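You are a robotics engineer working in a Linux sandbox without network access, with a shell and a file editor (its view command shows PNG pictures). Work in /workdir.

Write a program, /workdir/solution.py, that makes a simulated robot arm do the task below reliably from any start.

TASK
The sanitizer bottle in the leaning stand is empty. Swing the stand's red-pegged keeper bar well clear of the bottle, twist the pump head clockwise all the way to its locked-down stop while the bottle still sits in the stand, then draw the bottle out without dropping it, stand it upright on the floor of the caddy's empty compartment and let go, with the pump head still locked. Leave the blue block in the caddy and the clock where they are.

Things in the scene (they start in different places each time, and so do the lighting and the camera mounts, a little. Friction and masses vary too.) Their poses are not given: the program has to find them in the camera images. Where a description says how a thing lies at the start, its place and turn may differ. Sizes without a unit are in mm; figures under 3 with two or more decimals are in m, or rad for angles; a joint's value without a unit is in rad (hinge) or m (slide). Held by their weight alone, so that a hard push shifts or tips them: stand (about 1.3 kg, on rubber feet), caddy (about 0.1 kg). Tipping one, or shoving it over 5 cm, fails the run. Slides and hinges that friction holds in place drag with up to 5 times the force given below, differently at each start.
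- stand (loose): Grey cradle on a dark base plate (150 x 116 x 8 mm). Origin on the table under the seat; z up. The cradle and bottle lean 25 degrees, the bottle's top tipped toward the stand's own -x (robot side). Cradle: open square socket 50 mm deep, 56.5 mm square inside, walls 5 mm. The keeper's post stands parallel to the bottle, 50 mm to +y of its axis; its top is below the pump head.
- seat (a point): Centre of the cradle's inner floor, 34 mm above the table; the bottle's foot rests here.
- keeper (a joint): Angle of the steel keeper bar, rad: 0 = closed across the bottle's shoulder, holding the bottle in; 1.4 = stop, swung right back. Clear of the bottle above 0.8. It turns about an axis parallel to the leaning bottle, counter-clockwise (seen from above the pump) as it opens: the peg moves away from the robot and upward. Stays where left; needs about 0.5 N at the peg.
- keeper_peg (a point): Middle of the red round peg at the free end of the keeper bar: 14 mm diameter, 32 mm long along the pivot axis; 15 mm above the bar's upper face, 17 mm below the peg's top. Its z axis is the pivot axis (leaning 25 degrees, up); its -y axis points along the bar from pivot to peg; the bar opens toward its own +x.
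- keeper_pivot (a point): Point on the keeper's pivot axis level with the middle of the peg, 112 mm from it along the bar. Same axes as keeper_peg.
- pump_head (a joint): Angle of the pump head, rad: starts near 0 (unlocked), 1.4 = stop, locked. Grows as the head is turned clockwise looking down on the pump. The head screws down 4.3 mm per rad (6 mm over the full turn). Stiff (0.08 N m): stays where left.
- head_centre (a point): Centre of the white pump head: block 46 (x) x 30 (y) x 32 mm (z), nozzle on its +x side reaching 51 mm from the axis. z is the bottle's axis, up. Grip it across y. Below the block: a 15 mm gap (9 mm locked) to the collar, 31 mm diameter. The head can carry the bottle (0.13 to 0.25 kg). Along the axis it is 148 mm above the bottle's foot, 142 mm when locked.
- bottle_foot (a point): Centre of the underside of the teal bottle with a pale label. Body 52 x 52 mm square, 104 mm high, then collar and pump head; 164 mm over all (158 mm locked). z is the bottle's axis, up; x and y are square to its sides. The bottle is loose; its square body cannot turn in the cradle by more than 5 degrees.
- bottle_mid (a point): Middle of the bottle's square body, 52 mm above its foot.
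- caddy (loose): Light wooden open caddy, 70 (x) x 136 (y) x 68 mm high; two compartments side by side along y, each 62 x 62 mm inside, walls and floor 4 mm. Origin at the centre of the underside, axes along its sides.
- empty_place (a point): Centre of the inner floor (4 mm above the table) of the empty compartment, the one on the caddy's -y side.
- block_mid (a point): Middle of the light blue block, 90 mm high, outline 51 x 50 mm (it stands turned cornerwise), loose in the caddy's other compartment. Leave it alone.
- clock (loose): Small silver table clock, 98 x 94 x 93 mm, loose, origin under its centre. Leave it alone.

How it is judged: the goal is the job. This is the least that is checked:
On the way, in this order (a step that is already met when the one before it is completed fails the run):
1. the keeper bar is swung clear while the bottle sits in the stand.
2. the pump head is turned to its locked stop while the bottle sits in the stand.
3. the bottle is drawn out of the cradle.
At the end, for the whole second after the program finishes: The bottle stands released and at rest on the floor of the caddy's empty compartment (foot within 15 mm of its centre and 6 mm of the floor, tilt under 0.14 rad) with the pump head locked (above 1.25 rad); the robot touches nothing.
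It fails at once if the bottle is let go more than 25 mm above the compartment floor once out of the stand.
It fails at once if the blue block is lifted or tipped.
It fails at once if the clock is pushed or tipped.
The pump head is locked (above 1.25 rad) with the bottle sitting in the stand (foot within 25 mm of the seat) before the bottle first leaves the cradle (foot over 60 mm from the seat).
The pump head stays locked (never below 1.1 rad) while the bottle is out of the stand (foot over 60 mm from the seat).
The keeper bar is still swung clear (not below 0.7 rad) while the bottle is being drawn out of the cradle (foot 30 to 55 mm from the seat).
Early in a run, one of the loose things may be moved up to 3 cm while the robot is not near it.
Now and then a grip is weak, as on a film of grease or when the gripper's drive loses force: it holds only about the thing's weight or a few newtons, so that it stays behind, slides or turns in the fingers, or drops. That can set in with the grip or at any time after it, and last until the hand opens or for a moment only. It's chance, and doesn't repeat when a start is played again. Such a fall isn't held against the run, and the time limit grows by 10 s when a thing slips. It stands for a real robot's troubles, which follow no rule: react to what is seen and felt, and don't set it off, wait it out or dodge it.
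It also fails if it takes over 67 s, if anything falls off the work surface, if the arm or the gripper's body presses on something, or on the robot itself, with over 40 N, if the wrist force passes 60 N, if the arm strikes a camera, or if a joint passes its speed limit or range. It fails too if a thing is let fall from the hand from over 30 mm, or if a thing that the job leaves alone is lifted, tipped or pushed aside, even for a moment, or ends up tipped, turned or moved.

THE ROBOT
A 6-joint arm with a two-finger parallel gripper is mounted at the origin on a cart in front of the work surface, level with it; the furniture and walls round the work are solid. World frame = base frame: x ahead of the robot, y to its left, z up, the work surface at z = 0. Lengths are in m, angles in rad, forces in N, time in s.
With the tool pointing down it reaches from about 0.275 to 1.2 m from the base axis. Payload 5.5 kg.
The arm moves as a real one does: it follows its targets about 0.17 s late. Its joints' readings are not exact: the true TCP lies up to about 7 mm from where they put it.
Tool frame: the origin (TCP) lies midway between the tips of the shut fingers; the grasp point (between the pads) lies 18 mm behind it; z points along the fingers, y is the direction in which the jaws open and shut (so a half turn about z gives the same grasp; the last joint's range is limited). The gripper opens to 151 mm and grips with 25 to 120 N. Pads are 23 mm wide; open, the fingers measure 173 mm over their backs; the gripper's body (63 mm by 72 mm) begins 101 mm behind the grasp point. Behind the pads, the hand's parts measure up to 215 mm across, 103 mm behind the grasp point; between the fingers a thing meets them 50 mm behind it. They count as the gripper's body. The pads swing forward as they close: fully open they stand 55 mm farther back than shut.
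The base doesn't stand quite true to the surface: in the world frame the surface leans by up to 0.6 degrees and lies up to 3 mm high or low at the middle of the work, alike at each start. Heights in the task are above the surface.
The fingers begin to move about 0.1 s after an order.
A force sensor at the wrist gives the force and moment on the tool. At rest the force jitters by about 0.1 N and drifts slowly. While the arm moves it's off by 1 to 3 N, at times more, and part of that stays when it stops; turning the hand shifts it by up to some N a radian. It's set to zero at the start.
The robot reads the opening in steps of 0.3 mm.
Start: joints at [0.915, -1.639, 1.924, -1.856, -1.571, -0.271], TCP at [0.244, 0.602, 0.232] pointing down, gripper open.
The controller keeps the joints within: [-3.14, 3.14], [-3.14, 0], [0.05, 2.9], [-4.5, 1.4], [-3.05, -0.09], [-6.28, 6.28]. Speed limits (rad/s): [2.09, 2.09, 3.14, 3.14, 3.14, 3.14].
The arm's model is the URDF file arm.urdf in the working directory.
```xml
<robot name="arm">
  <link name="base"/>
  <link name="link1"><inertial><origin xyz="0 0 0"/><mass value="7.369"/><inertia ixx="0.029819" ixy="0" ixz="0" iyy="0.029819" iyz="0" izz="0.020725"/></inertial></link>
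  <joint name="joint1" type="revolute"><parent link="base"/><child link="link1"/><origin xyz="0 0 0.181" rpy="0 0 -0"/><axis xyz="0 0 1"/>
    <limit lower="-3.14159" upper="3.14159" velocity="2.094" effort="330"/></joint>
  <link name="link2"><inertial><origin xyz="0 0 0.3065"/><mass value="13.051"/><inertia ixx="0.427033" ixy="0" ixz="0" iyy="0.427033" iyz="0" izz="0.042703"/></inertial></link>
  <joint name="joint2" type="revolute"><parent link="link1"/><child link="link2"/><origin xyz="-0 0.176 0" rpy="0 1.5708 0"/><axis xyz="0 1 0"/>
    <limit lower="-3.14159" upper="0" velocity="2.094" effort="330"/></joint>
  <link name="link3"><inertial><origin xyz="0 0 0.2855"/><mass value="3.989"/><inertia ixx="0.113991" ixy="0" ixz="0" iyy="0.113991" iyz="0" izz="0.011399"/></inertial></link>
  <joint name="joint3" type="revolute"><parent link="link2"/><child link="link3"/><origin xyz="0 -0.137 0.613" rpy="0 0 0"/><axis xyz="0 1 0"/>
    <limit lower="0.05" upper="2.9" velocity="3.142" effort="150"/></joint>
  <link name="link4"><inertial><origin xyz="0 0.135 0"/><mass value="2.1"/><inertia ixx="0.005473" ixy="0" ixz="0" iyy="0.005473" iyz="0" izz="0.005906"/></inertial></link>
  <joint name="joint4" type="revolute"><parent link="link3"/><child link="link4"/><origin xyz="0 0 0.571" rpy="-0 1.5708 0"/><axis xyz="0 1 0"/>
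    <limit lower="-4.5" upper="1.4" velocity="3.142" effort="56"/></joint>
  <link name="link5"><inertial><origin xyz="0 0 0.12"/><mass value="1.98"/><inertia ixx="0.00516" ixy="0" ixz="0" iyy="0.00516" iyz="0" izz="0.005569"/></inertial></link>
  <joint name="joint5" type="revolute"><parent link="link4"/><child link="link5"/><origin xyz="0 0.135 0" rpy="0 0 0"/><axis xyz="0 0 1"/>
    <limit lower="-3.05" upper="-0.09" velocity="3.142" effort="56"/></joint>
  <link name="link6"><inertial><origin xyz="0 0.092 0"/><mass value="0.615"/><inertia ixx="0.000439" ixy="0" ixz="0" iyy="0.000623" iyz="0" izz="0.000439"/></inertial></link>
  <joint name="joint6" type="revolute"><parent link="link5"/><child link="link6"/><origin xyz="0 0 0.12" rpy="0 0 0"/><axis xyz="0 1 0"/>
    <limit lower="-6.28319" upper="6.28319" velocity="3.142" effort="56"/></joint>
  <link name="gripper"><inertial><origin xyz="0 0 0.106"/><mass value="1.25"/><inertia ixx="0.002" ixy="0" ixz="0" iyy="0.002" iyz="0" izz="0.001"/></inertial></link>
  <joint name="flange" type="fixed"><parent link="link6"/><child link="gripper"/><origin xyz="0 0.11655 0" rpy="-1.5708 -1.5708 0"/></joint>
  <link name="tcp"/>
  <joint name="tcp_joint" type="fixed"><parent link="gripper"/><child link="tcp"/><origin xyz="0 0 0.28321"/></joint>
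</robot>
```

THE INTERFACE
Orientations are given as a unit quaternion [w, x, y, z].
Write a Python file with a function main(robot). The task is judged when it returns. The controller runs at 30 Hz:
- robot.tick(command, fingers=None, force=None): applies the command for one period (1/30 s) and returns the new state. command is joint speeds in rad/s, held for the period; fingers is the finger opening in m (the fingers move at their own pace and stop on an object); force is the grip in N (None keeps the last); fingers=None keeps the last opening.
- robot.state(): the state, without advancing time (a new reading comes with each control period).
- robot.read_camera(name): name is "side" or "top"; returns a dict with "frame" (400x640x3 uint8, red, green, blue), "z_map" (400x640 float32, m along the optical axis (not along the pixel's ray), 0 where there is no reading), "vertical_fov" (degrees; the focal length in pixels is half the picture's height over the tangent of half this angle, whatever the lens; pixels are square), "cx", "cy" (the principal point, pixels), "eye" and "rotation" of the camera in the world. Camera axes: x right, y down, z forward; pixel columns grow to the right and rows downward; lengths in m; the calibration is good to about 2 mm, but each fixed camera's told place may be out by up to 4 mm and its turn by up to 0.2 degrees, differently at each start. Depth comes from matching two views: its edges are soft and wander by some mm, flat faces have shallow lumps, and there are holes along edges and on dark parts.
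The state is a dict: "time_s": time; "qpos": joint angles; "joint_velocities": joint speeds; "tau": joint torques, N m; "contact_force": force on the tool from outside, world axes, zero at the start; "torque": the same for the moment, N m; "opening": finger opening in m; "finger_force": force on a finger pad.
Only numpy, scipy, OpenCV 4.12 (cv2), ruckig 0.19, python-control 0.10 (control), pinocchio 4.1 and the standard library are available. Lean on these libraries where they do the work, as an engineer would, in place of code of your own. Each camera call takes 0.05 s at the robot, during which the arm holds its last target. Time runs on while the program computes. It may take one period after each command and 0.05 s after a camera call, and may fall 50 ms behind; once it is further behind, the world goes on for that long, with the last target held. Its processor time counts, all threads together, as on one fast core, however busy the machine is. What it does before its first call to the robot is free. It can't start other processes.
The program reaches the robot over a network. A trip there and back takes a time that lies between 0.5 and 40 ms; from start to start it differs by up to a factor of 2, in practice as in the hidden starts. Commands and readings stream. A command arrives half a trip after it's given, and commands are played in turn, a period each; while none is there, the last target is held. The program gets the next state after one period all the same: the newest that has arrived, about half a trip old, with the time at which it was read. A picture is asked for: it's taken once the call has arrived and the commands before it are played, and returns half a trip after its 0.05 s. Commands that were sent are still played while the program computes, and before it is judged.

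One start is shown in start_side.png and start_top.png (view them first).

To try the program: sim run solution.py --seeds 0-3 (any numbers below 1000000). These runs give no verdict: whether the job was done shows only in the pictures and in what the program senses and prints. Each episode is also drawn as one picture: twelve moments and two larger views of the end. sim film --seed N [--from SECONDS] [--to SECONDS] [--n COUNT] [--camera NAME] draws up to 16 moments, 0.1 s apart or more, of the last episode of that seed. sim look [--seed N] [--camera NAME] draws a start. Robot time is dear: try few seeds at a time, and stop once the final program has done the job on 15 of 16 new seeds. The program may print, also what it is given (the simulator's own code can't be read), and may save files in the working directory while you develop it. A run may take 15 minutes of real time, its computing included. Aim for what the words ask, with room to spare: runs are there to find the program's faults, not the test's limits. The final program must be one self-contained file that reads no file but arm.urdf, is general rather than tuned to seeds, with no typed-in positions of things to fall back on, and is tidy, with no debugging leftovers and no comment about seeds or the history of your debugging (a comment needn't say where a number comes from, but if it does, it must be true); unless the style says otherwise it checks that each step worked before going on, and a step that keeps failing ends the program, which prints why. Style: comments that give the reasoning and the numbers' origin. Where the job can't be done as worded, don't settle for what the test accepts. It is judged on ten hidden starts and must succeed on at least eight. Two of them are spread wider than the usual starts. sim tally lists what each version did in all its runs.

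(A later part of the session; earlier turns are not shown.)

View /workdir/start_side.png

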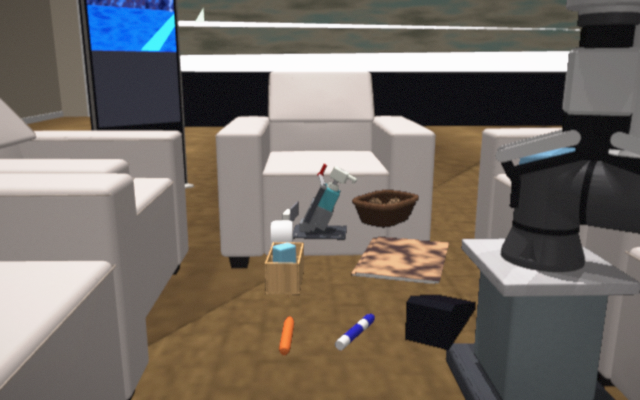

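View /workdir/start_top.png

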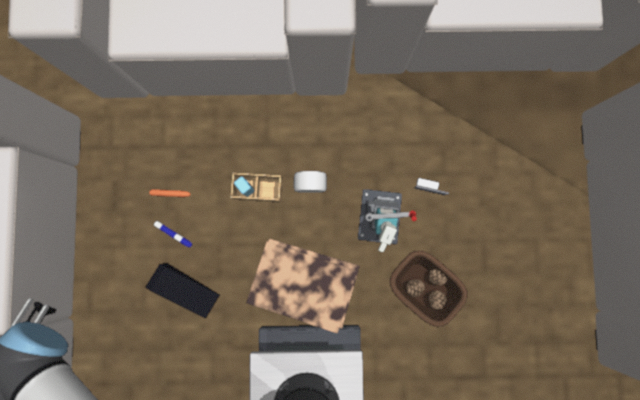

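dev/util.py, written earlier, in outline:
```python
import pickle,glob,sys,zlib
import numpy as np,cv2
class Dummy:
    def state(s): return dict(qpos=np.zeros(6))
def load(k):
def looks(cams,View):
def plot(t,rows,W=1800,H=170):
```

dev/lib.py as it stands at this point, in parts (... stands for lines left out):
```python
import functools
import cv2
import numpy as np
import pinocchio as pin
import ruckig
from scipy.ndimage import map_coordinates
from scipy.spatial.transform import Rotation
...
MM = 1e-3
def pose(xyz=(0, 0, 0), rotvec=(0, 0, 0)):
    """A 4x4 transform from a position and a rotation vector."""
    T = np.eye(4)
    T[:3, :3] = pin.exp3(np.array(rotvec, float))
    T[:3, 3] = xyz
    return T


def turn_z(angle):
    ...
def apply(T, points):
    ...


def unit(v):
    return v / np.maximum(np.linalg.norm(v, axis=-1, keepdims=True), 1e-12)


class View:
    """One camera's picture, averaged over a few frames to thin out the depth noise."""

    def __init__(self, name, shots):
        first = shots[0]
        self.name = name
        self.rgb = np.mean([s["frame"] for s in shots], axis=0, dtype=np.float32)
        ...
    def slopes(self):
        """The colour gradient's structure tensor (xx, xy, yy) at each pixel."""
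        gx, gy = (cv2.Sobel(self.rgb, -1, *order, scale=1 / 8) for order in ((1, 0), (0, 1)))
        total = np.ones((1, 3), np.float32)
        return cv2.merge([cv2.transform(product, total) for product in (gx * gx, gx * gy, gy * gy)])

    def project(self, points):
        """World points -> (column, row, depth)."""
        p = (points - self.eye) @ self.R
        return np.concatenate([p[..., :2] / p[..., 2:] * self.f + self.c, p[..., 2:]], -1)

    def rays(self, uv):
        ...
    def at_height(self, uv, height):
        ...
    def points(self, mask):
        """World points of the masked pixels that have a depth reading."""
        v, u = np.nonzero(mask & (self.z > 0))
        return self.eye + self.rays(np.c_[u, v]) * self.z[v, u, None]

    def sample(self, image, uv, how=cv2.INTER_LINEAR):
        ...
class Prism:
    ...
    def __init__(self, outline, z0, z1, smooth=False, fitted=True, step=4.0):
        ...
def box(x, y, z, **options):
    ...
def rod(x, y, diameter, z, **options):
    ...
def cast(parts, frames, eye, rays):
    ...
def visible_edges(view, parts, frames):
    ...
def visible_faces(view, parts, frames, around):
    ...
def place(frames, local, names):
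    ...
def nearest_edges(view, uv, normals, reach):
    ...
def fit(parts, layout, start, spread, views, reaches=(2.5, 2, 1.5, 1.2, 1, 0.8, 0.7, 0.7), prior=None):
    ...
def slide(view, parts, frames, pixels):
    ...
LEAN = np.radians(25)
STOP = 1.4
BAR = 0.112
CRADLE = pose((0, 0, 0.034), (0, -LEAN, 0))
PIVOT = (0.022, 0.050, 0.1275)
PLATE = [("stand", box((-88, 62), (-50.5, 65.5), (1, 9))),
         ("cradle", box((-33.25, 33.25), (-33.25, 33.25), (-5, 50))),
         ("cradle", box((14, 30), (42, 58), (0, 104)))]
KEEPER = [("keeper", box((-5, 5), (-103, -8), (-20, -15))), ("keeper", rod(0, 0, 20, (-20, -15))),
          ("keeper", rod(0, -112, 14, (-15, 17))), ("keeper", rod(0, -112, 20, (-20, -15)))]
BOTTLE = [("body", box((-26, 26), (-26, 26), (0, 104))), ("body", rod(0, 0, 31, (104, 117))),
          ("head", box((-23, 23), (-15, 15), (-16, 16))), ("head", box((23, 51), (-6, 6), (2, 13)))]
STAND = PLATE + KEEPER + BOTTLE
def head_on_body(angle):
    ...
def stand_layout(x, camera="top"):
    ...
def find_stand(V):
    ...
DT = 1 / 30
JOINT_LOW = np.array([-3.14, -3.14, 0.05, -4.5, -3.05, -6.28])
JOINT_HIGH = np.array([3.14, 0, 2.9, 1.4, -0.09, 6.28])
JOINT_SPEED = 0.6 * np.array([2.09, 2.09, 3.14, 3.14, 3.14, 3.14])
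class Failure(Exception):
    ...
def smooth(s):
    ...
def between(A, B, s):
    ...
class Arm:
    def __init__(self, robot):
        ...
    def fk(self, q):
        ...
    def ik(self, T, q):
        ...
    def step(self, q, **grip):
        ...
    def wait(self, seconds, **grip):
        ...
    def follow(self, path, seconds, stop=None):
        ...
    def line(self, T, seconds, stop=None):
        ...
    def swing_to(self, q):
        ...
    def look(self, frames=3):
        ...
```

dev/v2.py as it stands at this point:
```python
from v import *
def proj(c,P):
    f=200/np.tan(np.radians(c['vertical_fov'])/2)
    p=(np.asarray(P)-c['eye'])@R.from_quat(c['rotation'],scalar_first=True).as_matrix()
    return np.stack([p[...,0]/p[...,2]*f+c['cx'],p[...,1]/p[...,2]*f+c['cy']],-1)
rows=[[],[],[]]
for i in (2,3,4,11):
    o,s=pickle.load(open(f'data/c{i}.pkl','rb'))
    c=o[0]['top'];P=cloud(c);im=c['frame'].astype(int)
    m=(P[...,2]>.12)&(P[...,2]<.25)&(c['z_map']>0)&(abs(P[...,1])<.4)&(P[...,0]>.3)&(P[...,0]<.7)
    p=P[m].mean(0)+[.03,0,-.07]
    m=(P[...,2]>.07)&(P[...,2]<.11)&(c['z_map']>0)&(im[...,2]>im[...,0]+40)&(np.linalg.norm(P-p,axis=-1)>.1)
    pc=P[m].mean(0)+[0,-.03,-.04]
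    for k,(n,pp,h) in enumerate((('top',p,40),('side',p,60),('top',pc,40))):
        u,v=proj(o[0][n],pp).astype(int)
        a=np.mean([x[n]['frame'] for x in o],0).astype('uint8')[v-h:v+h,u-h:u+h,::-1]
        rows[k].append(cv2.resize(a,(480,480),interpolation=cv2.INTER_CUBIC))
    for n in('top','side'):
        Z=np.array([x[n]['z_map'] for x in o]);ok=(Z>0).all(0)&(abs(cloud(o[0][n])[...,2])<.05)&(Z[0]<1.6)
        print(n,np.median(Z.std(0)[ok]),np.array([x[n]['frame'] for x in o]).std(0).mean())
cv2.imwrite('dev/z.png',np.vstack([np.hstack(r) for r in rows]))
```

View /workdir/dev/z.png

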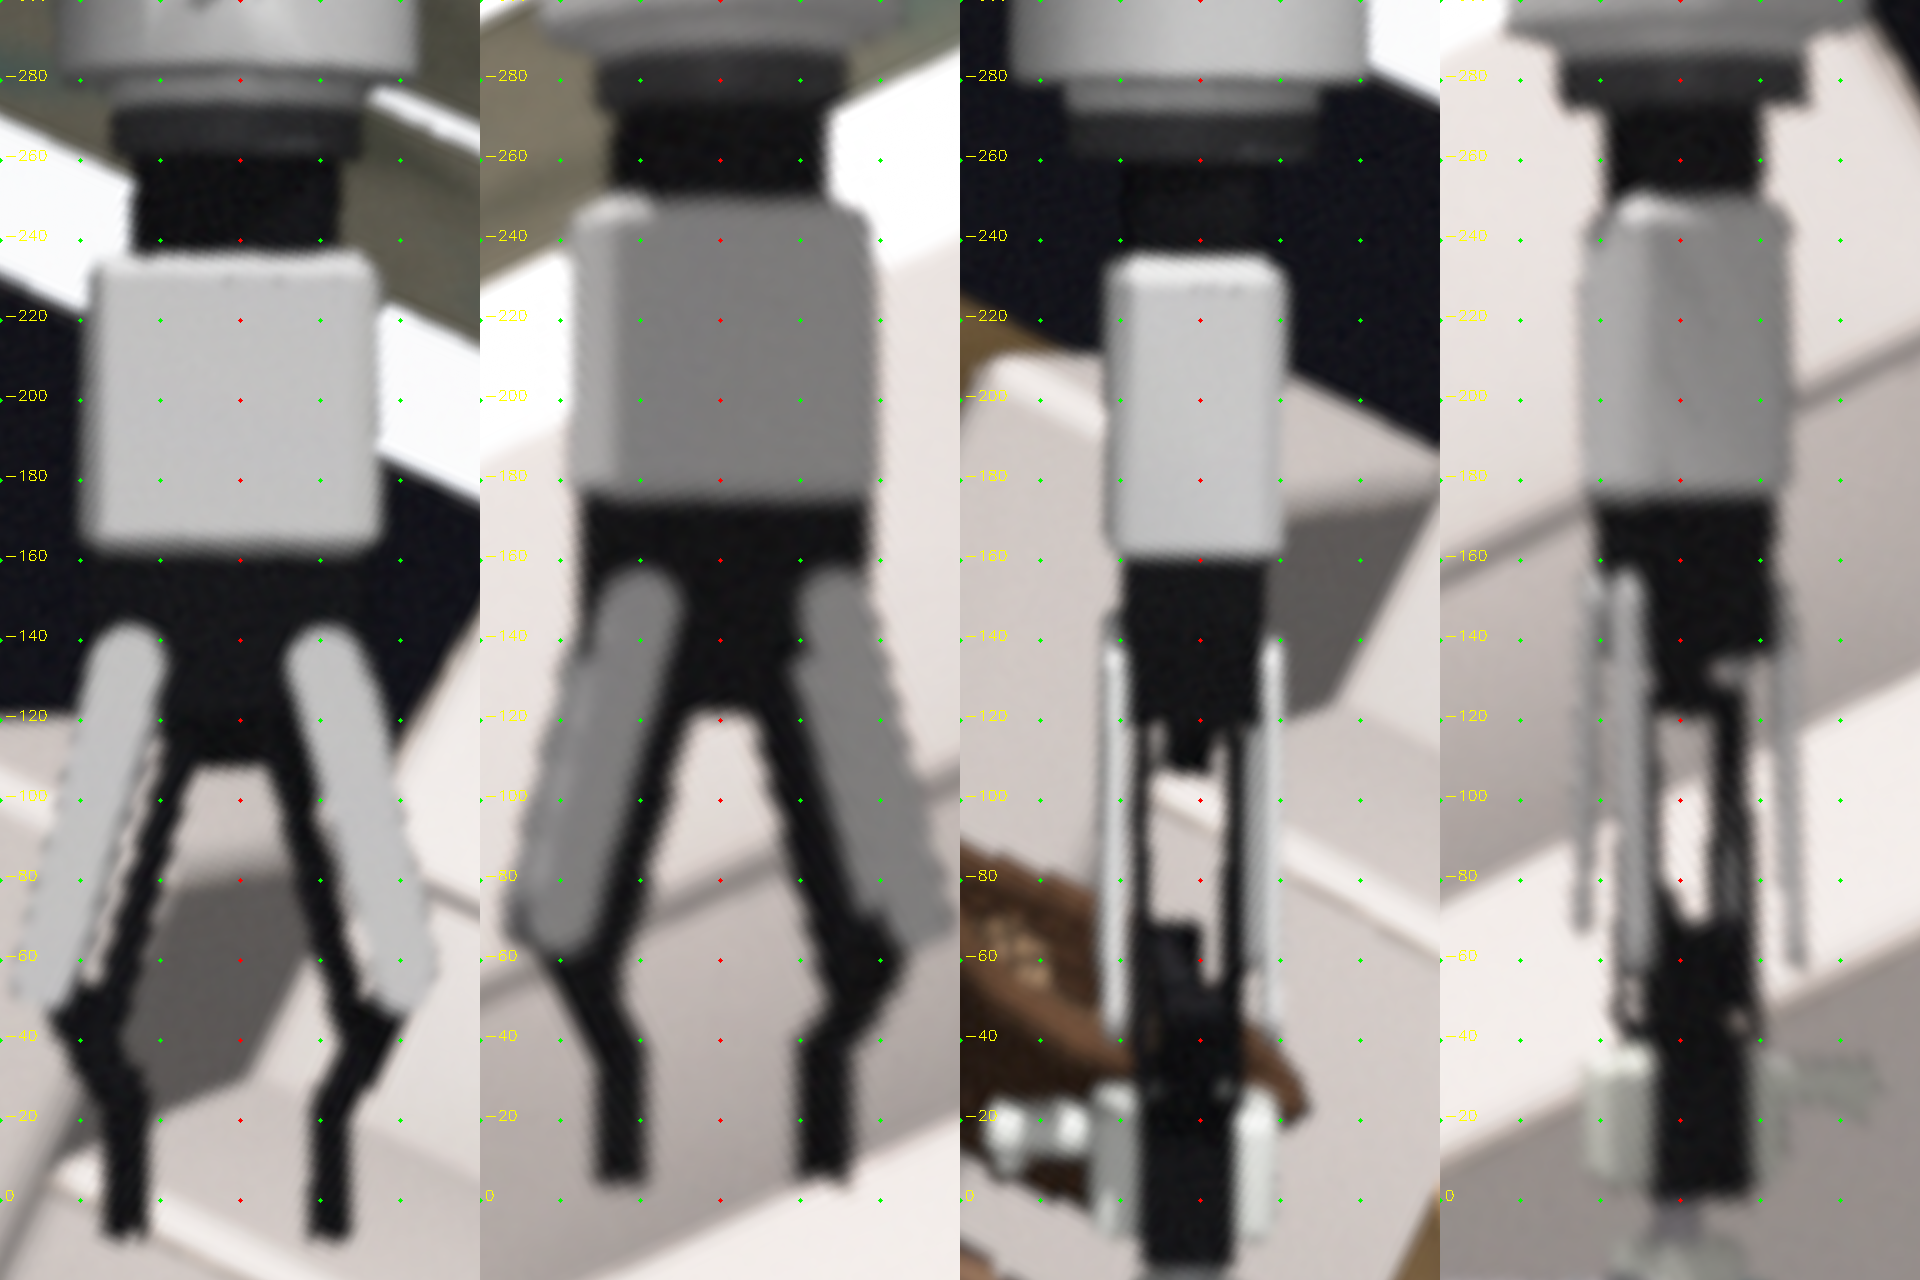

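```bash
cd /workdir; cat > solution.py <<'E'
"""Open the keeper, lock the pump head, and move the sanitizer bottle from its stand to the caddy.

The cameras and the arm each disagree with the world by more than the 5 mm that the bottle has
to spare in the caddy. So a simple solid model of the stand, the bottle and the robot's own hand
is fitted to both cameras before each step, and everything is planned in one frame: the top
camera's. The wrist sensor finds the head's stop and the caddy's floor.

Sizes come from the task text unless marked "measured", which means read off camera pictures
or sensor logs. Model shapes are in mm, everything else in m, rad, N and s.
"""
import functools

import cv2
import numpy as np
import pinocchio as pin
import ruckig
from scipy.interpolate import CubicSpline
from scipy.optimize import minimize
from scipy.spatial.transform import Rotation

cv2.setNumThreads(1)  # All threads' time counts, so more of them gain nothing.
MM = 1e-3


class Failure(Exception):
    """The job cannot go on; the message says why."""


class Setback(Exception):
    """A step did not work, but may after a fresh look."""


# ---------------------------------------------------------------- geometry

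def pose(xyz=(0, 0, 0), rotvec=(0, 0, 0)):
    """A 4x4 transform from a position and a rotation vector."""
    T = np.eye(4)
    T[:3, :3] = pin.exp3(np.array(rotvec, float))
    T[:3, 3] = xyz
    return T


def turn(angle):
    return pose(rotvec=(0, 0, angle))


def lift(height):
    return pose((0, 0, height))


def apply(T, points):
    return np.asarray(points) @ T[:3, :3].T + T[:3, 3]


def unit(v):
    return v / np.maximum(np.linalg.norm(v, axis=-1, keepdims=True), 1e-12)


def gap(A, B):
    """Shift and rotation vector, in world axes, that take pose A to pose B."""
    return np.r_[B[:3, 3] - A[:3, 3], pin.log3(B[:3, :3] @ A[:3, :3].T)]


def nudge(T, change):
    """Pose T shifted and turned about its own origin; the inverse of gap()."""
    out = pose(T[:3, 3] + change[:3], change[3:])
    out[:3, :3] = out[:3, :3] @ T[:3, :3]
    return out


def closest_turn(options, T):
    """The pose among the options that needs the least rotation from T."""
    return min(options, key=lambda option: np.linalg.norm(gap(T, option)[3:]))


inverse = np.linalg.inv


# ---------------------------------------------------------------- fitting solids to pictures

class View:
    """One camera's picture, averaged over a few frames to thin out the depth noise."""

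    def __init__(self, name, shots):
        first = shots[0]
        self.name = name
        self.rgb = np.mean([s["frame"] for s in shots], axis=0, dtype=np.float32)
        z = np.array([s["z_map"] for s in shots])
        self.z = z.sum(0) / np.maximum((z > 0).sum(0), 1).astype(np.float32)
        self.f = 0.5 * self.z.shape[0] / np.tan(np.radians(first["vertical_fov"]) / 2)
        self.c = np.array([first["cx"], first["cy"]])
        self.eye = np.array(first["eye"], float)
        self.R = Rotation.from_quat(first["rotation"], scalar_first=True).as_matrix()

    @functools.cached_property
    def slopes(self):
        """The colour gradient's structure tensor (xx, xy, yy) at each pixel."""
        gx, gy = (cv2.Sobel(self.rgb, -1, *order, scale=1 / 8) for order in ((1, 0), (0, 1)))
        total = np.ones((1, 3), np.float32)
        return cv2.merge([cv2.transform(product, total) for product in (gx * gx, gx * gy, gy * gy)])

    def project(self, points):
        """World points -> (column, row, depth)."""
        p = (points - self.eye) @ self.R
        return np.concatenate([p[..., :2] / p[..., 2:] * self.f + self.c, p[..., 2:]], -1)

    def rays(self, uv):
        xy = (np.asarray(uv, float) - self.c) / self.f
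        return np.concatenate([xy, np.ones_like(xy[..., :1])], -1) @ self.R.T

    def at_height(self, uv, height):
        d = self.rays(uv)
        return self.eye + d * (height - self.eye[2]) / d[..., 2:]

    def points(self, mask):
        """World points of the masked pixels that have a depth reading."""
        v, u = np.nonzero(mask & (self.z > 0))
        return self.eye + self.rays(np.c_[u, v]) * self.z[v, u, None]

    def blobs(self, mask, least):
        """Masks of the connected patches of at least so many pixels."""
        n, labels, stats, _ = cv2.connectedComponentsWithStats(mask.astype(np.uint8))
        return [labels == k for k in range(1, n) if stats[k, cv2.CC_STAT_AREA] >= least]

    def hides(self, uvz):
        """Whether the depth readings show something well in front of each projected point."""
        ring = np.array([(0, 0), (2, 0), (-2, 0), (0, 2), (0, -2)])
        seen = sample(self.z, uvz[:, None, :2] + ring, cv2.INTER_NEAREST)
        return ((seen > 0) & (seen < uvz[:, 2:] - 0.05)).sum(1) >= 3


def sample(image, uv, how=cv2.INTER_LINEAR):
    """Image values at an array of (column, row) positions."""
    flat = np.asarray(uv, np.float32).reshape(-1, uv.shape[-2], 2)
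    out = cv2.remap(image, flat, None, how, borderMode=cv2.BORDER_REPLICATE)
    return out.reshape(uv.shape[:-1] + image.shape[2:])


# The rigid frames that solids are fixed to; Scene.frames() gives their poses in this order.
STAND, CRADLE, KEEPER, BODY, HEAD, HAND, LINK_A, LINK_B, PAD_A, PAD_B = range(10)


class Prism:
    """A convex solid on a frame: a counter-clockwise outline extruded along z.

    It holds points along its edges, to be matched with colour edges. A smooth one stands for
    a cylinder, whose lengthwise edges show only on its silhouette.
    """

    def __init__(self, frame, outline, z, smooth=False):
        ring = np.array(outline, float)
        n = len(ring)
        low, high = np.c_[ring, np.full(n, z[0])] * MM, np.c_[ring, np.full(n, z[1])] * MM
        along = unit(np.roll(ring, -1, 0) - ring)
        self.frame = frame
        self.normals = np.r_[np.c_[along[:, 1], -along[:, 0], np.zeros(n)], [[0, 0, -1], [0, 0, 1]]]
        self.offsets = (self.normals * np.r_[low, low[:1], high[:1]]).sum(1)
        rows = []
        for i in range(n):
            j = (i + 1) % n
            for a, b, other, outline_only in ((low[i], low[j], n, False), (high[i], high[j], n + 1, False),
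                                              (low[j], high[j], j, smooth)):
                count = max(1, int(np.linalg.norm(b - a) / (4 * MM)))  # One to two pixels apart.
                rows += [[*(a + (b - a) * (k + 0.5) / count), *unit(b - a), i, other, outline_only]
                         for k in range(count)]
        rows = np.array(rows)
        self.edge_points, self.edge_dirs = rows[:, :3], rows[:, 3:6]
        self.edge_faces, self.outline_only = rows[:, 6:8].astype(int), rows[:, 8] > 0


def box(frame, x, y, z):
    return Prism(frame, [(x[0], y[0]), (x[1], y[0]), (x[1], y[1]), (x[0], y[1])], z)


def rod(frame, y, diameter, z):
    a = np.linspace(0, 2 * np.pi, 12, endpoint=False)
    return Prism(frame, np.c_[diameter / 2 * np.cos(a), y + diameter / 2 * np.sin(a)], z, smooth=True)


def place(frames, local, index):
    """Points given in the indexed frames -> world points."""
    T = frames[index]
    return np.einsum("nij,nj->ni", T[:, :3, :3], local) + T[:, :3, 3]


def cast(parts, frames, eye, rays):
    """First hit of each ray on the parts: its parameter (inf for a miss), frame and face normal."""
    best, index, normal = np.full(len(rays), np.inf), np.zeros(len(rays), int), np.zeros((len(rays), 3))
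    for part in parts:
        T = frames[part.frame]
        normals = part.normals @ T[:3, :3].T
        slope = normals @ rays.T + 1e-12
        t = (part.offsets - normals @ (eye - T[:3, 3]))[:, None] / slope
        entry = np.where(slope < 0, t, -np.inf)
        t_in = entry.max(0)
        hit = (t_in < np.where(slope > 0, t, np.inf).min(0)) & (t_in < best)
        best[hit], index[hit], normal[hit] = t_in[hit], part.frame, normals[entry[:, hit].argmax(0)]
    return best, index, normal


def visible_edges(view, parts, frames, screens=()):
    """Edge points that the camera should see: local points, frames, and normals in the picture."""
    local, dirs, index = [], [], []
    for part in parts:
        T = frames[part.frame]
        facing = part.normals @ (T[:3, :3].T @ (view.eye - T[:3, 3])) > part.offsets
        front = facing[part.edge_faces].sum(1)
        keep = (front == 1) | ((front == 2) & ~part.outline_only)
        local.append(part.edge_points[keep])
        dirs.append(part.edge_dirs[keep] @ T[:3, :3].T)
        index.append(np.full(keep.sum(), part.frame))
    local, dirs, index = map(np.concatenate, (local, dirs, index))
    world = place(frames, local, index)
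    uvz = view.project(world)
    tangent = view.project(world + MM * dirs)[:, :2] - uvz[:, :2]
    keep = cast([*parts, *screens], frames, view.eye, world - view.eye)[0] > 0.9995
    keep &= ~view.hides(uvz) & (np.linalg.norm(tangent, axis=1) > 0.1)
    keep &= ((uvz[:, :2] > 2) & (uvz[:, :2] < np.array(view.z.shape[::-1]) - 3)).all(1)
    return local[keep], index[keep], unit(tangent[keep])[:, ::-1] * (1, -1)


def visible_faces(view, parts, frames, around):
    """Depth readings well inside the model's faces (depth is soft near edges).

    Returns the model's points (local), their frames and normals, and the measured points.
    """
    lo, hi = around.min(0).astype(int), around.max(0).astype(int)
    uv = np.stack(np.meshgrid(np.arange(lo[0], hi[0] + 1, 2), np.arange(lo[1], hi[1] + 1, 2)), -1)
    rays = view.rays(uv).reshape(-1, 3)
    t, index, normals = cast(parts, frames, view.eye, rays)
    hit = np.isfinite(t)
    # The distance of a face's plane from the camera tells one face from another.
    plane = ((rays * normals).sum(1) * np.where(hit, t, 0)).reshape(uv.shape[:2]).astype(np.float32)
    flat = cv2.morphologyEx(plane, cv2.MORPH_GRADIENT, np.ones((3, 3), np.uint8),
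                            borderType=cv2.BORDER_CONSTANT, borderValue=0) < 1e-5
    z = sample(view.z, uv, cv2.INTER_NEAREST).ravel()
    keep = flat.ravel() & hit & (z > 0)
    rays, index = rays[keep], index[keep]
    local = place(inverse(frames), view.eye + rays * t[keep, None], index)
    return local, index, normals[keep], view.eye + rays * z[keep, None]


def nearest_edges(view, uv, normals, reach):
    """Signed pixel distance from each point to its likeliest colour edge, and that edge's weight."""
    steps = np.arange(-2.5 * reach - 1, 2.5 * reach + 1.01, 0.25)
    along = normals[:, ::-1] * (1, -1)
    line = uv[:, None] + normals[:, None] * steps[:, None]
    colour = sum(sample(view.rgb, line + s * along[:, None]) for s in (-0.7, 0.7)) / 2
    slope = np.linalg.norm(colour[:, 4:] - colour[:, :-4], axis=2)
    left, mid, right = slope[:, :-2], slope[:, 1:-1], slope[:, 2:]
    at = steps[3:-3]
    score = np.where((mid >= left) & (mid > right), np.sqrt(mid) * np.exp(-0.5 * (at / reach) ** 2), 0)
    i, k = np.arange(len(uv)), score.argmax(1)
    bend = np.minimum(left[i, k] + right[i, k] - 2 * mid[i, k], -1e-6)
    offset = at[k] + 0.125 * np.clip((left[i, k] - right[i, k]) / bend, -1, 1)
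    # A step under 5 grey levels a pixel is noise; from 25 on it is a sure edge.
    return offset, np.where(score[i, k] > 0, np.clip((mid[i, k] - 5) / 20, 0, 1), 0)


def slide(view, parts, frames, pixels, screens=()):
    """Slide the model's edges over the picture; returns the best score (0 to 1) and its world shift."""
    local, index, normals = visible_edges(view, parts, frames, screens)
    if len(local) < 20:
        return 0.0, np.zeros(3)
    uvz = view.project(place(frames, local, index))
    steps = np.arange(-pixels, pixels + 1)
    shifts = np.stack(np.meshgrid(steps, steps), -1).reshape(-1, 2)
    xx, xy, yy = np.moveaxis(sample(view.slopes, uvz[None, :, :2] + shifts[:, None]), -1, 0)
    nx, ny = normals.T.astype(np.float32)
    across = np.maximum(xx * nx * nx + 2 * xy * nx * ny + yy * ny * ny, 0)
    # Saturating, so that a few strong edges cannot outvote many faint ones.
    scores = (across / (xx + yy + 1) * np.tanh(np.sqrt(across) / 20)).mean(1)
    k = scores.argmax()
    return scores[k], view.R[:, :2] @ shifts[k] * uvz[:, 2].mean() / view.f


# ---------------------------------------------------------------- the scene

STOP = 1.4  # Of both the keeper and the pump head.
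BAR = 0.112
SEAT = pose((0, 0, 0.034), (0, -np.radians(25), 0))
PIVOT = (0.022, 0.050, 0.1275)  # In the cradle's frame; x and z measured.
RIM, FLOOR = 0.068, 0.004
EMPTY_PLACE = (0, -0.033, FLOOR)
LINK = 0.080  # The fingers' swinging links: this length gives their 55 mm setback when open.
GRASP = 0.018

# Measured: the plate's offset, the sections of post, bar, flanges and nozzle, and the hand.
STAND_PARTS = [box(STAND, (-88, 62), (-50.5, 65.5), (1, 9)),
               box(CRADLE, (-33.25, 33.25), (-33.25, 33.25), (-5, 50)),
               box(CRADLE, (14, 30), (42, 58), (0, 104))]
KEEPER_PARTS = [box(KEEPER, (-5, 5), (-103, -8), (-20, -15)), rod(KEEPER, 0, 20, (-20, -15)),
                rod(KEEPER, -112, 14, (-15, 17)), rod(KEEPER, -112, 20, (-20, -15))]
BODY_PARTS = [box(BODY, (-26, 26), (-26, 26), (0, 104)), rod(BODY, 0, 31, (104, 117))]
HEAD_PARTS = [box(HEAD, (-23, 23), (-15, 15), (-16, 16)), box(HEAD, (23, 51), (-6, 6), (2, 13))]
BOTTLE_PARTS = BODY_PARTS + HEAD_PARTS
HAND_PARTS = [Prism(HAND, [(22.5, -33), (22.5, 33), (18.5, 37), (-18.5, 37), (-22.5, 33), (-22.5, -33),
                           (-18.5, -37), (18.5, -37)], (-247, -173), smooth=True),
              box(HAND, (-18, 18), (-33, 33), (-173, -131)),
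              rod(HAND, 0, 63, (-291, -273)), rod(HAND, 0, 90, (-330, -291)),
              *(box(link, x, (-9, 9), (-8, 88)) for link in (LINK_A, LINK_B) for x in ((17, 22), (-22, -17))),
              *(box(pad, (-11.5, 11.5), (0, 10.5), (-35, 0)) for pad in (PAD_A, PAD_B))]


def head_on_body(angle):
    """The head's frame in the body's. Unlocked, its nozzle points to the stand's -x."""
    return pose((0, 0, 0.148 - 0.0043 * angle), (0, 0, np.pi - angle))


def link_angle(opening):
    return np.arcsin(np.clip(opening / (2 * LINK), 0, 1))


def setback(opening):
    """How far behind the TCP the fingertips are at this opening."""
    return LINK * (1 - np.cos(link_angle(opening)))


def redness(rgb):
    return np.clip((rgb[..., 0] - 2 * rgb[..., 1:].max(-1)) / (rgb[..., 0] + 20), 0, None)


class Scene:
    """What is believed about the things and the hand, in the top camera's frame."""

    def __init__(self):
        self.x = dict(stand=np.zeros(4),  # x, y, z, yaw
                      keeper=np.zeros(1), head=np.zeros(1),
                      bottle=np.zeros(6),  # Shift and turn away from its anchor.
                      hand=np.zeros(6),  # The true hand less what the joints say.
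                      side=np.zeros(3))  # Where the side camera sees things less where the top one does.
        # The bottle hangs on the CRADLE or the HAND or, with no holder, lies free in the world.
        self.holder, self.anchor = CRADLE, np.eye(4)
        self.tool, self.opening = np.eye(4), 0.0
        self.caddy = None

    def frames(self, camera="top", x=None):
        x = x or self.x
        stand = pose(x["stand"][:3], (0, 0, x["stand"][3]))
        cradle = stand @ SEAT
        hand = nudge(self.tool, x["hand"])
        bottle = self.anchor @ pose(x["bottle"][:3], x["bottle"][3:])
        if self.holder == HAND:
            head = hand @ bottle
            body = head @ inverse(head_on_body(x["head"][0]))
        else:
            body = cradle @ bottle if self.holder == CRADLE else bottle
            head = body @ head_on_body(x["head"][0])
        sides = hand, hand @ turn(np.pi)
        link = pose((0, 0.024, -0.146), (-link_angle(self.opening), 0, 0))
        pad = pose((0, self.opening / 2, -setback(self.opening)))
        frames = np.array([stand, cradle, cradle @ pose(PIVOT, (0, 0, x["keeper"][0])), body, head, hand,
                           *(s @ link for s in sides), *(s @ pad for s in sides)])
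        if camera == "side":
            frames[:, :3, 3] += x["side"]
        return frames

    def fit(self, views, parts, reaches=(1.5, 1.2, 1, 0.8, 0.7), **spreads):
        """Refine the named values by robust Gauss-Newton on colour edges and depth.

        Each is given as the standard deviation of its present belief. The search distance, in
        pixels, shrinks through `reaches`.
        """
        slots = [(name, i) for name in spreads for i in range(len(self.x[name]))]
        spread = np.concatenate([np.broadcast_to(s, self.x[name].shape) for name, s in spreads.items()])
        prior, moved, eps = self.x, np.zeros(len(slots)), 1e-5

        def values(change):
            x = {name: v.copy() for name, v in prior.items()}
            for (name, i), c in zip(slots, change):
                x[name][i] += c
            return x

        for reach in reaches:
            H, g = np.diag(spread ** -2.0), -moved / spread ** 2
            trials = [values(moved + eps * e) for e in np.eye(len(slots))]
            for view in views:
                frames = self.frames(view.name)
                nudged = [self.frames(view.name, x) for x in trials]
                local, index, normals = visible_edges(view, parts, frames)
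                if len(local) < 10:
                    continue
                uv = view.project(place(frames, local, index))[:, :2]
                r, strength = nearest_edges(view, uv, normals, reach)
                J = np.array([((view.project(place(F, local, index))[:, :2] - uv) * normals).sum(1)
                              for F in nudged]) / eps
                # Neighbours share their errors, so an edge point counts as good to only a pixel
                # and a depth reading to only 6 mm.
                w = strength / (1 + (r / (0.7 * reach)) ** 2) ** 2
                H, g = H + (J * w) @ J.T, g + J @ (w * r)
                local, index, normals, measured = visible_faces(view, parts, frames, uv)
                hits = place(frames, local, index)
                r = ((measured - hits) * normals).sum(1)
                J = np.array([((place(F, local, index) - hits) * normals).sum(1) for F in nudged]) / eps
                w = (6 * MM) ** -2 / (1 + (r / (5 * MM * reach)) ** 2) ** 2
                H, g = H + (J * w) @ J.T, g + J @ (w * r)
            moved += np.linalg.solve(H, g)
            self.x = values(moved)

    def match(self, view, parts, screens=(), pixels=1):
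        """How well these parts' edges are borne out by the picture, 0 to 1."""
        return slide(view, parts, self.frames(view.name), pixels, screens)[0]

    def hold(self, holder, body=None):
        """Hang the bottle on a new holder: where it is now, or with its body at the given pose."""
        frames = self.frames()
        body = frames[BODY] if body is None else body
        if holder == HAND:
            self.anchor = inverse(frames[HAND]) @ body @ head_on_body(self.x["head"][0])
        else:
            self.anchor = inverse(frames[CRADLE]) @ body if holder == CRADLE else body
        self.holder, self.x["bottle"] = holder, np.zeros(6)

    def find_stand(self, views):
        """First sight of the stand, from its red peg and the white head near it."""
        top, side = views
        parts = STAND_PARTS + KEEPER_PARTS + BOTTLE_PARTS
        self.x["keeper"][0] = self.x["head"][0] = 0.1  # Both start between 0 and 0.2 (measured).
        frames = self.frames()
        peg_local, head_local = apply(frames[KEEPER], (0, -BAR, 0)), apply(frames[HEAD], (0, 0, 0.016))
        bright = top.points(top.rgb.min(2) > 100)
        bright = bright[abs(bright[:, 2] - head_local[2]) < 0.025]
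        guesses = []
        for blob in top.blobs(redness(top.rgb) > 0.1, 8):
            peg = top.at_height(np.argwhere(blob).mean(0)[::-1], peg_local[2])
            head = bright[np.linalg.norm(bright - peg, axis=1) < 0.125]
            if len(head) > 30:
                seen, model = peg - head.mean(0), peg_local - head_local
                yaw = np.arctan2(seen[1], seen[0]) - np.arctan2(model[1], model[0])
                guesses += [np.r_[(peg - apply(turn(a), peg_local))[:2], 0, a]
                            for a in yaw + np.arange(-0.3, 0.31, 0.06)]
        if not guesses or self.search_stand(top, parts, guesses, 7) < 0.4:
            raise Failure("the stand, with its peg and the bottle, is not to be seen")
        self.find_keeper([top])
        self.fit([top], parts, (1.5, 1, 1), stand=(0.005, 0.005, 0.005, 0.1), keeper=0.1, head=0.1)
        self.x["side"] += slide(side, parts, self.frames("side"), 7)[1]
        self.fit(views, parts, stand=(0.005, 0.005, 0.005, 0.1), keeper=0.1, head=0.1, side=0.005,
                 bottle=(MM, MM, 0.3 * MM, 0.02, 0.02, 0.03))

    def search_stand(self, top, parts, guesses, pixels, screens=()):
        """Adopt the guess at the stand's pose that, after sliding, suits the top picture best."""
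        results = []
        for guess in guesses:
            self.x["stand"] = guess
            score, shift = slide(top, parts, self.frames(), pixels, screens)
            results.append((score, guess + np.r_[shift[:2], 0, 0]))
        score, self.x["stand"] = max(results, key=lambda result: result[0])
        return score

    def find_keeper(self, views):
        """The keeper's angle is where on its arc the pictures are reddest."""
        angles = np.arange(-0.1, STOP + 0.1, 0.02)
        peg = [(0, -BAR, z) for z in np.linspace(-0.016, 0.016, 5)]
        score = 0
        for view in views:
            cradle = self.frames(view.name)[CRADLE]
            arc = np.array([apply(cradle @ pose(PIVOT, (0, 0, a)), peg) for a in angles])
            score = score + redness(sample(view.rgb, view.project(arc)[..., :2])).mean(1)
        if score.max() < 0.02:
            raise Setback("the red peg is not to be seen")
        self.x["keeper"][0] = angles[np.convolve(score, np.ones(5), "same").argmax()]

    def find_head_angle(self, views):
        angles, scores = np.linspace(0, STOP, 11), []
        for angle in angles:
            self.x["head"][0] = angle
            scores.append(sum(self.match(view, HEAD_PARTS, HAND_PARTS) for view in views))
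        self.x["head"][0] = angles[np.argmax(scores)]

    def find_hand(self, views):
        """Bring the hand's model, which may be 15 mm out at first, within reach of the fit."""
        top, side = views
        self.x["hand"][:3] += slide(side, HAND_PARTS, self.frames("side"), 8)[1]
        self.x["hand"][:3] += slide(top, HAND_PARTS, self.frames(), 7)[1]
        self.fit(views, HAND_PARTS, (2, 1.5, 1), hand=(0.005,) * 3 + (0.003,) * 3)

    def track_stand(self, views):
        """Update the stand with the bottle in it, and the hand near it."""
        parts = STAND_PARTS + KEEPER_PARTS + BODY_PARTS
        # It may have been moved by 3 cm, which is 11 pixels.
        guesses = [self.x["stand"] + (0, 0, 0, a) for a in (0, -0.06, 0.06, -0.12, 0.12, -0.2, 0.2)]
        if self.search_stand(views[0], STAND_PARTS + BODY_PARTS, guesses, 12, HAND_PARTS + HEAD_PARTS) < 0.3:
            raise Setback("the stand is not to be seen")
        self.find_keeper(views)
        self.fit(views, parts + HEAD_PARTS + HAND_PARTS, stand=(0.005, 0.005, MM, 0.05), keeper=0.1, head=0.03,
                 side=MM, hand=(0.003,) * 3 + (0.002,) * 3, bottle=(MM, MM, 0.3 * MM, 0.01, 0.01, 0.02))

    def track_grip(self, views, with_stand=False):
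        """Update the hand and how the bottle hangs in it. Flat pads let it move only in their plane."""
        free = dict(hand=(0.002,) * 3 + (0.002,) * 3, side=MM, head=0.03,
                    bottle=(0.002, 0.3 * MM, 0.002, 0.005, 0.03, 0.01))
        parts = BOTTLE_PARTS + HAND_PARTS
        if with_stand:
            parts = parts + STAND_PARTS + KEEPER_PARTS
            free.update(stand=(0.003, 0.003, MM, 0.05), keeper=0.05)
        self.fit(views, parts, **free)

    def find_caddy(self, top):
        """The caddy's pose from its rim, a thin bright figure of eight round the blue block."""
        grey = top.rgb[..., :2].mean(2)
        along, across = np.linspace(-0.061, 0.061, 32), np.linspace(-0.028, 0.028, 15)
        rim = np.array([(x, y, RIM, 1, 0, 0) for x in (-0.033, 0.033) for y in along]
                       + [(x, y, RIM, 0, 1, 0) for y in (-0.066, 0, 0.066) for x in across])
        # The flanks are 5 mm to each side: just off the 4 mm rim and its blur.
        lines = rim[:, :3] + np.array([0, -0.005, 0.005])[:, None, None] * rim[:, 3:]

        def ridge(poses, seen=slice(None)):
            world = np.array([apply(pose(p[:3], (0, 0, p[3])), lines[:, seen]) for p in poses])
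            mid, left, right = np.moveaxis(sample(grey, top.project(world)[..., :2]), 1, 0)
            return np.tanh((mid - np.maximum(left, right)) / 30).clip(0).mean(1)

        if self.caddy is None:
            r, g, b = np.moveaxis(top.rgb, 2, 0)
            guesses = []
            for blob in top.blobs((b > r + 25) & (g > r + 15), 40):
                points = top.points(blob)
                points = points[abs(points[:, 2] - 0.094) < 0.012]
                if 40 < len(points) < 500:
                    guesses += [np.r_[(points.mean(0) - apply(turn(a), (0, 0.033, 0)))[:2], 0, a]
                                for a in np.arange(-np.pi, np.pi, 0.08)]
            span = 0.009  # The block's play in its compartment.
        else:
            guesses, span = [self.caddy + (0, 0, 0, a) for a in np.arange(-0.24, 0.25, 0.06)], 0.036
        if not guesses:
            return False
        steps = np.arange(-span, span + MM, 0.003)
        shifts = np.array([(x, y, 0, 0) for x in steps for y in steps])
        poses = (np.array(guesses)[:, None] + shifts).reshape(-1, 4)
        best = poses[ridge(poses, slice(None, None, 2)).argmax()]
        frame = pose(best[:3], (0, 0, best[3]))
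        seen = ~top.hides(top.project(apply(frame, lines[0])))
        if seen.mean() < 0.7:
            return False
        # The rim's place depends on its height, which the depth of the empty floor gives.
        patch = apply(frame, np.mgrid[-15:16:3, -15:16:3, :1].reshape(3, -1).T * MM + EMPTY_PLACE)
        uv = top.project(patch)[None, :, :2]
        heights = (top.eye + top.rays(uv) * sample(top.z, uv, cv2.INTER_NEAREST)[..., None])[..., 2] - FLOOR
        if (abs(heights) < 0.015).sum() > 30:
            best[2] = np.median(heights[abs(heights) < 0.015])
        scale = np.array([[MM, 0, 0, 0], [0, MM, 0, 0], [0, 0, 0, 0.02]])
        result = minimize(lambda d: -ridge([best + d @ scale], seen)[0], np.zeros(3), method="Nelder-Mead",
                          options=dict(initial_simplex=np.r_[np.zeros((1, 3)), 1.5 * np.eye(3)], xatol=0.05))
        if -result.fun < 0.3:
            return False
        self.caddy = best + result.x @ scale
        return True

    def empty_place(self):
        return pose(self.caddy[:3], (0, 0, self.caddy[3])) @ pose(EMPTY_PLACE)


# ---------------------------------------------------------------- the arm
E
cp solution.py dev/lib.py; sed -n '/^DT/,$p' dev/p_arm.py >> dev/lib.py
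cat >> dev/util.py <<'E'
def draw(lib,view,sc,parts,centre,h=50,size=480,caddy=False):
    F=sc.frames(view.name)
    local,idx,n=lib.visible_edges(view,parts,F)
    uv=view.project(lib.place(F,local,idx))[:,:2]
    if caddy and sc.caddy is not None:
        rim=np.array([(x,y,.068) for x in (-.033,.033) for y in np.linspace(-.066,.066,20)]+[(x,y,.068) for y in(-.066,0,.066) for x in np.linspace(-.033,.033,10)])
        uv=np.r_[uv,view.project(lib.apply(lib.pose(sc.caddy[:3],(0,0,sc.caddy[3])),rim)+(sc.x['side'] if view.name=='side' else 0))[:,:2]]
    c=view.project(np.array(centre))[:2]; s=size/(2*h)
    M=np.array([[s,0,-(c[0]-h)*s],[0,s,-(c[1]-h)*s]])
    a=cv2.warpAffine(view.rgb.astype('uint8')[...,::-1],M,(size,size),flags=cv2.INTER_CUBIC)
    for p in (uv-c+h)*s: cv2.circle(a,(int(p[0]*16),int(p[1]*16)),12,(0,0,255) if caddy else (0,255,255),-1,cv2.LINE_AA,4)
    return a
E
cat > dev/t4.py <<'E'
import lib,time
from lib import *
from util import *
np.set_printoptions(precision=1,suppress=True,linewidth=200)
ims=[]
for i in range(12):
    o,s=pickle.load(open(f'data/c{i}.pkl','rb'))
    V=[View(n,[a[n] for a in o[:2]]) for n in('top','side')]
    sc=Scene();t=time.process_time();sc.find_stand(V);t1=time.process_time();ok=sc.find_caddy(V[0]);t2=time.process_time()
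    print(i,{k:v*1000 for k,v in sc.x.items() if k!='hand'},ok,sc.caddy*1000,round(t1-t,2),round(t2-t1,2))
    ims.append(draw(lib,V[0],sc,STAND_PARTS,sc.caddy[:3]+(0,0,.06),32,caddy=True))
cv2.imwrite('dev/f.png',np.vstack([np.hstack(ims[k:k+4]) for k in(0,4,8)]))
a=Arm(Dummy());rows=[]
for k in (0,1):
    L=looks(load(k)[1],View);sc=Scene();sc.find_stand(L[0][0]);r=[]
    for j in (1,4,5,8):
        V,s=L[j];sc.tool=a.fk(s['qpos']);sc.opening=s['opening'];t=time.process_time()
        if j==1: sc.find_hand(V)
        if j<8: sc.track_stand(V)
        else:
            sc.x['head'][0]=STOP;sc.hold(HAND);sc.anchor=closest_turn([pose((0,0,-.016),(np.pi,0,0))@turn(z) for z in(0,np.pi)],sc.anchor);sc.track_grip(V,True)
        print(j,{k:v*1000 for k,v in sc.x.items()},round(time.process_time()-t,2),[round(sc.match(v,HAND_PARTS),2) for v in V])
        r.append(np.vstack([draw(lib,v,sc,STAND_PARTS+KEEPER_PARTS+BOTTLE_PARTS+HAND_PARTS,apply(sc.tool,(0,0,-.08)),h) for v,h in zip(V,(65,100))]))
    rows.append(np.hstack(r))
cv2.imwrite('dev/z.png',np.vstack(rows))
E
OMP_NUM_THREADS=1 python dev/t4.py | sed 's/array//g'
```

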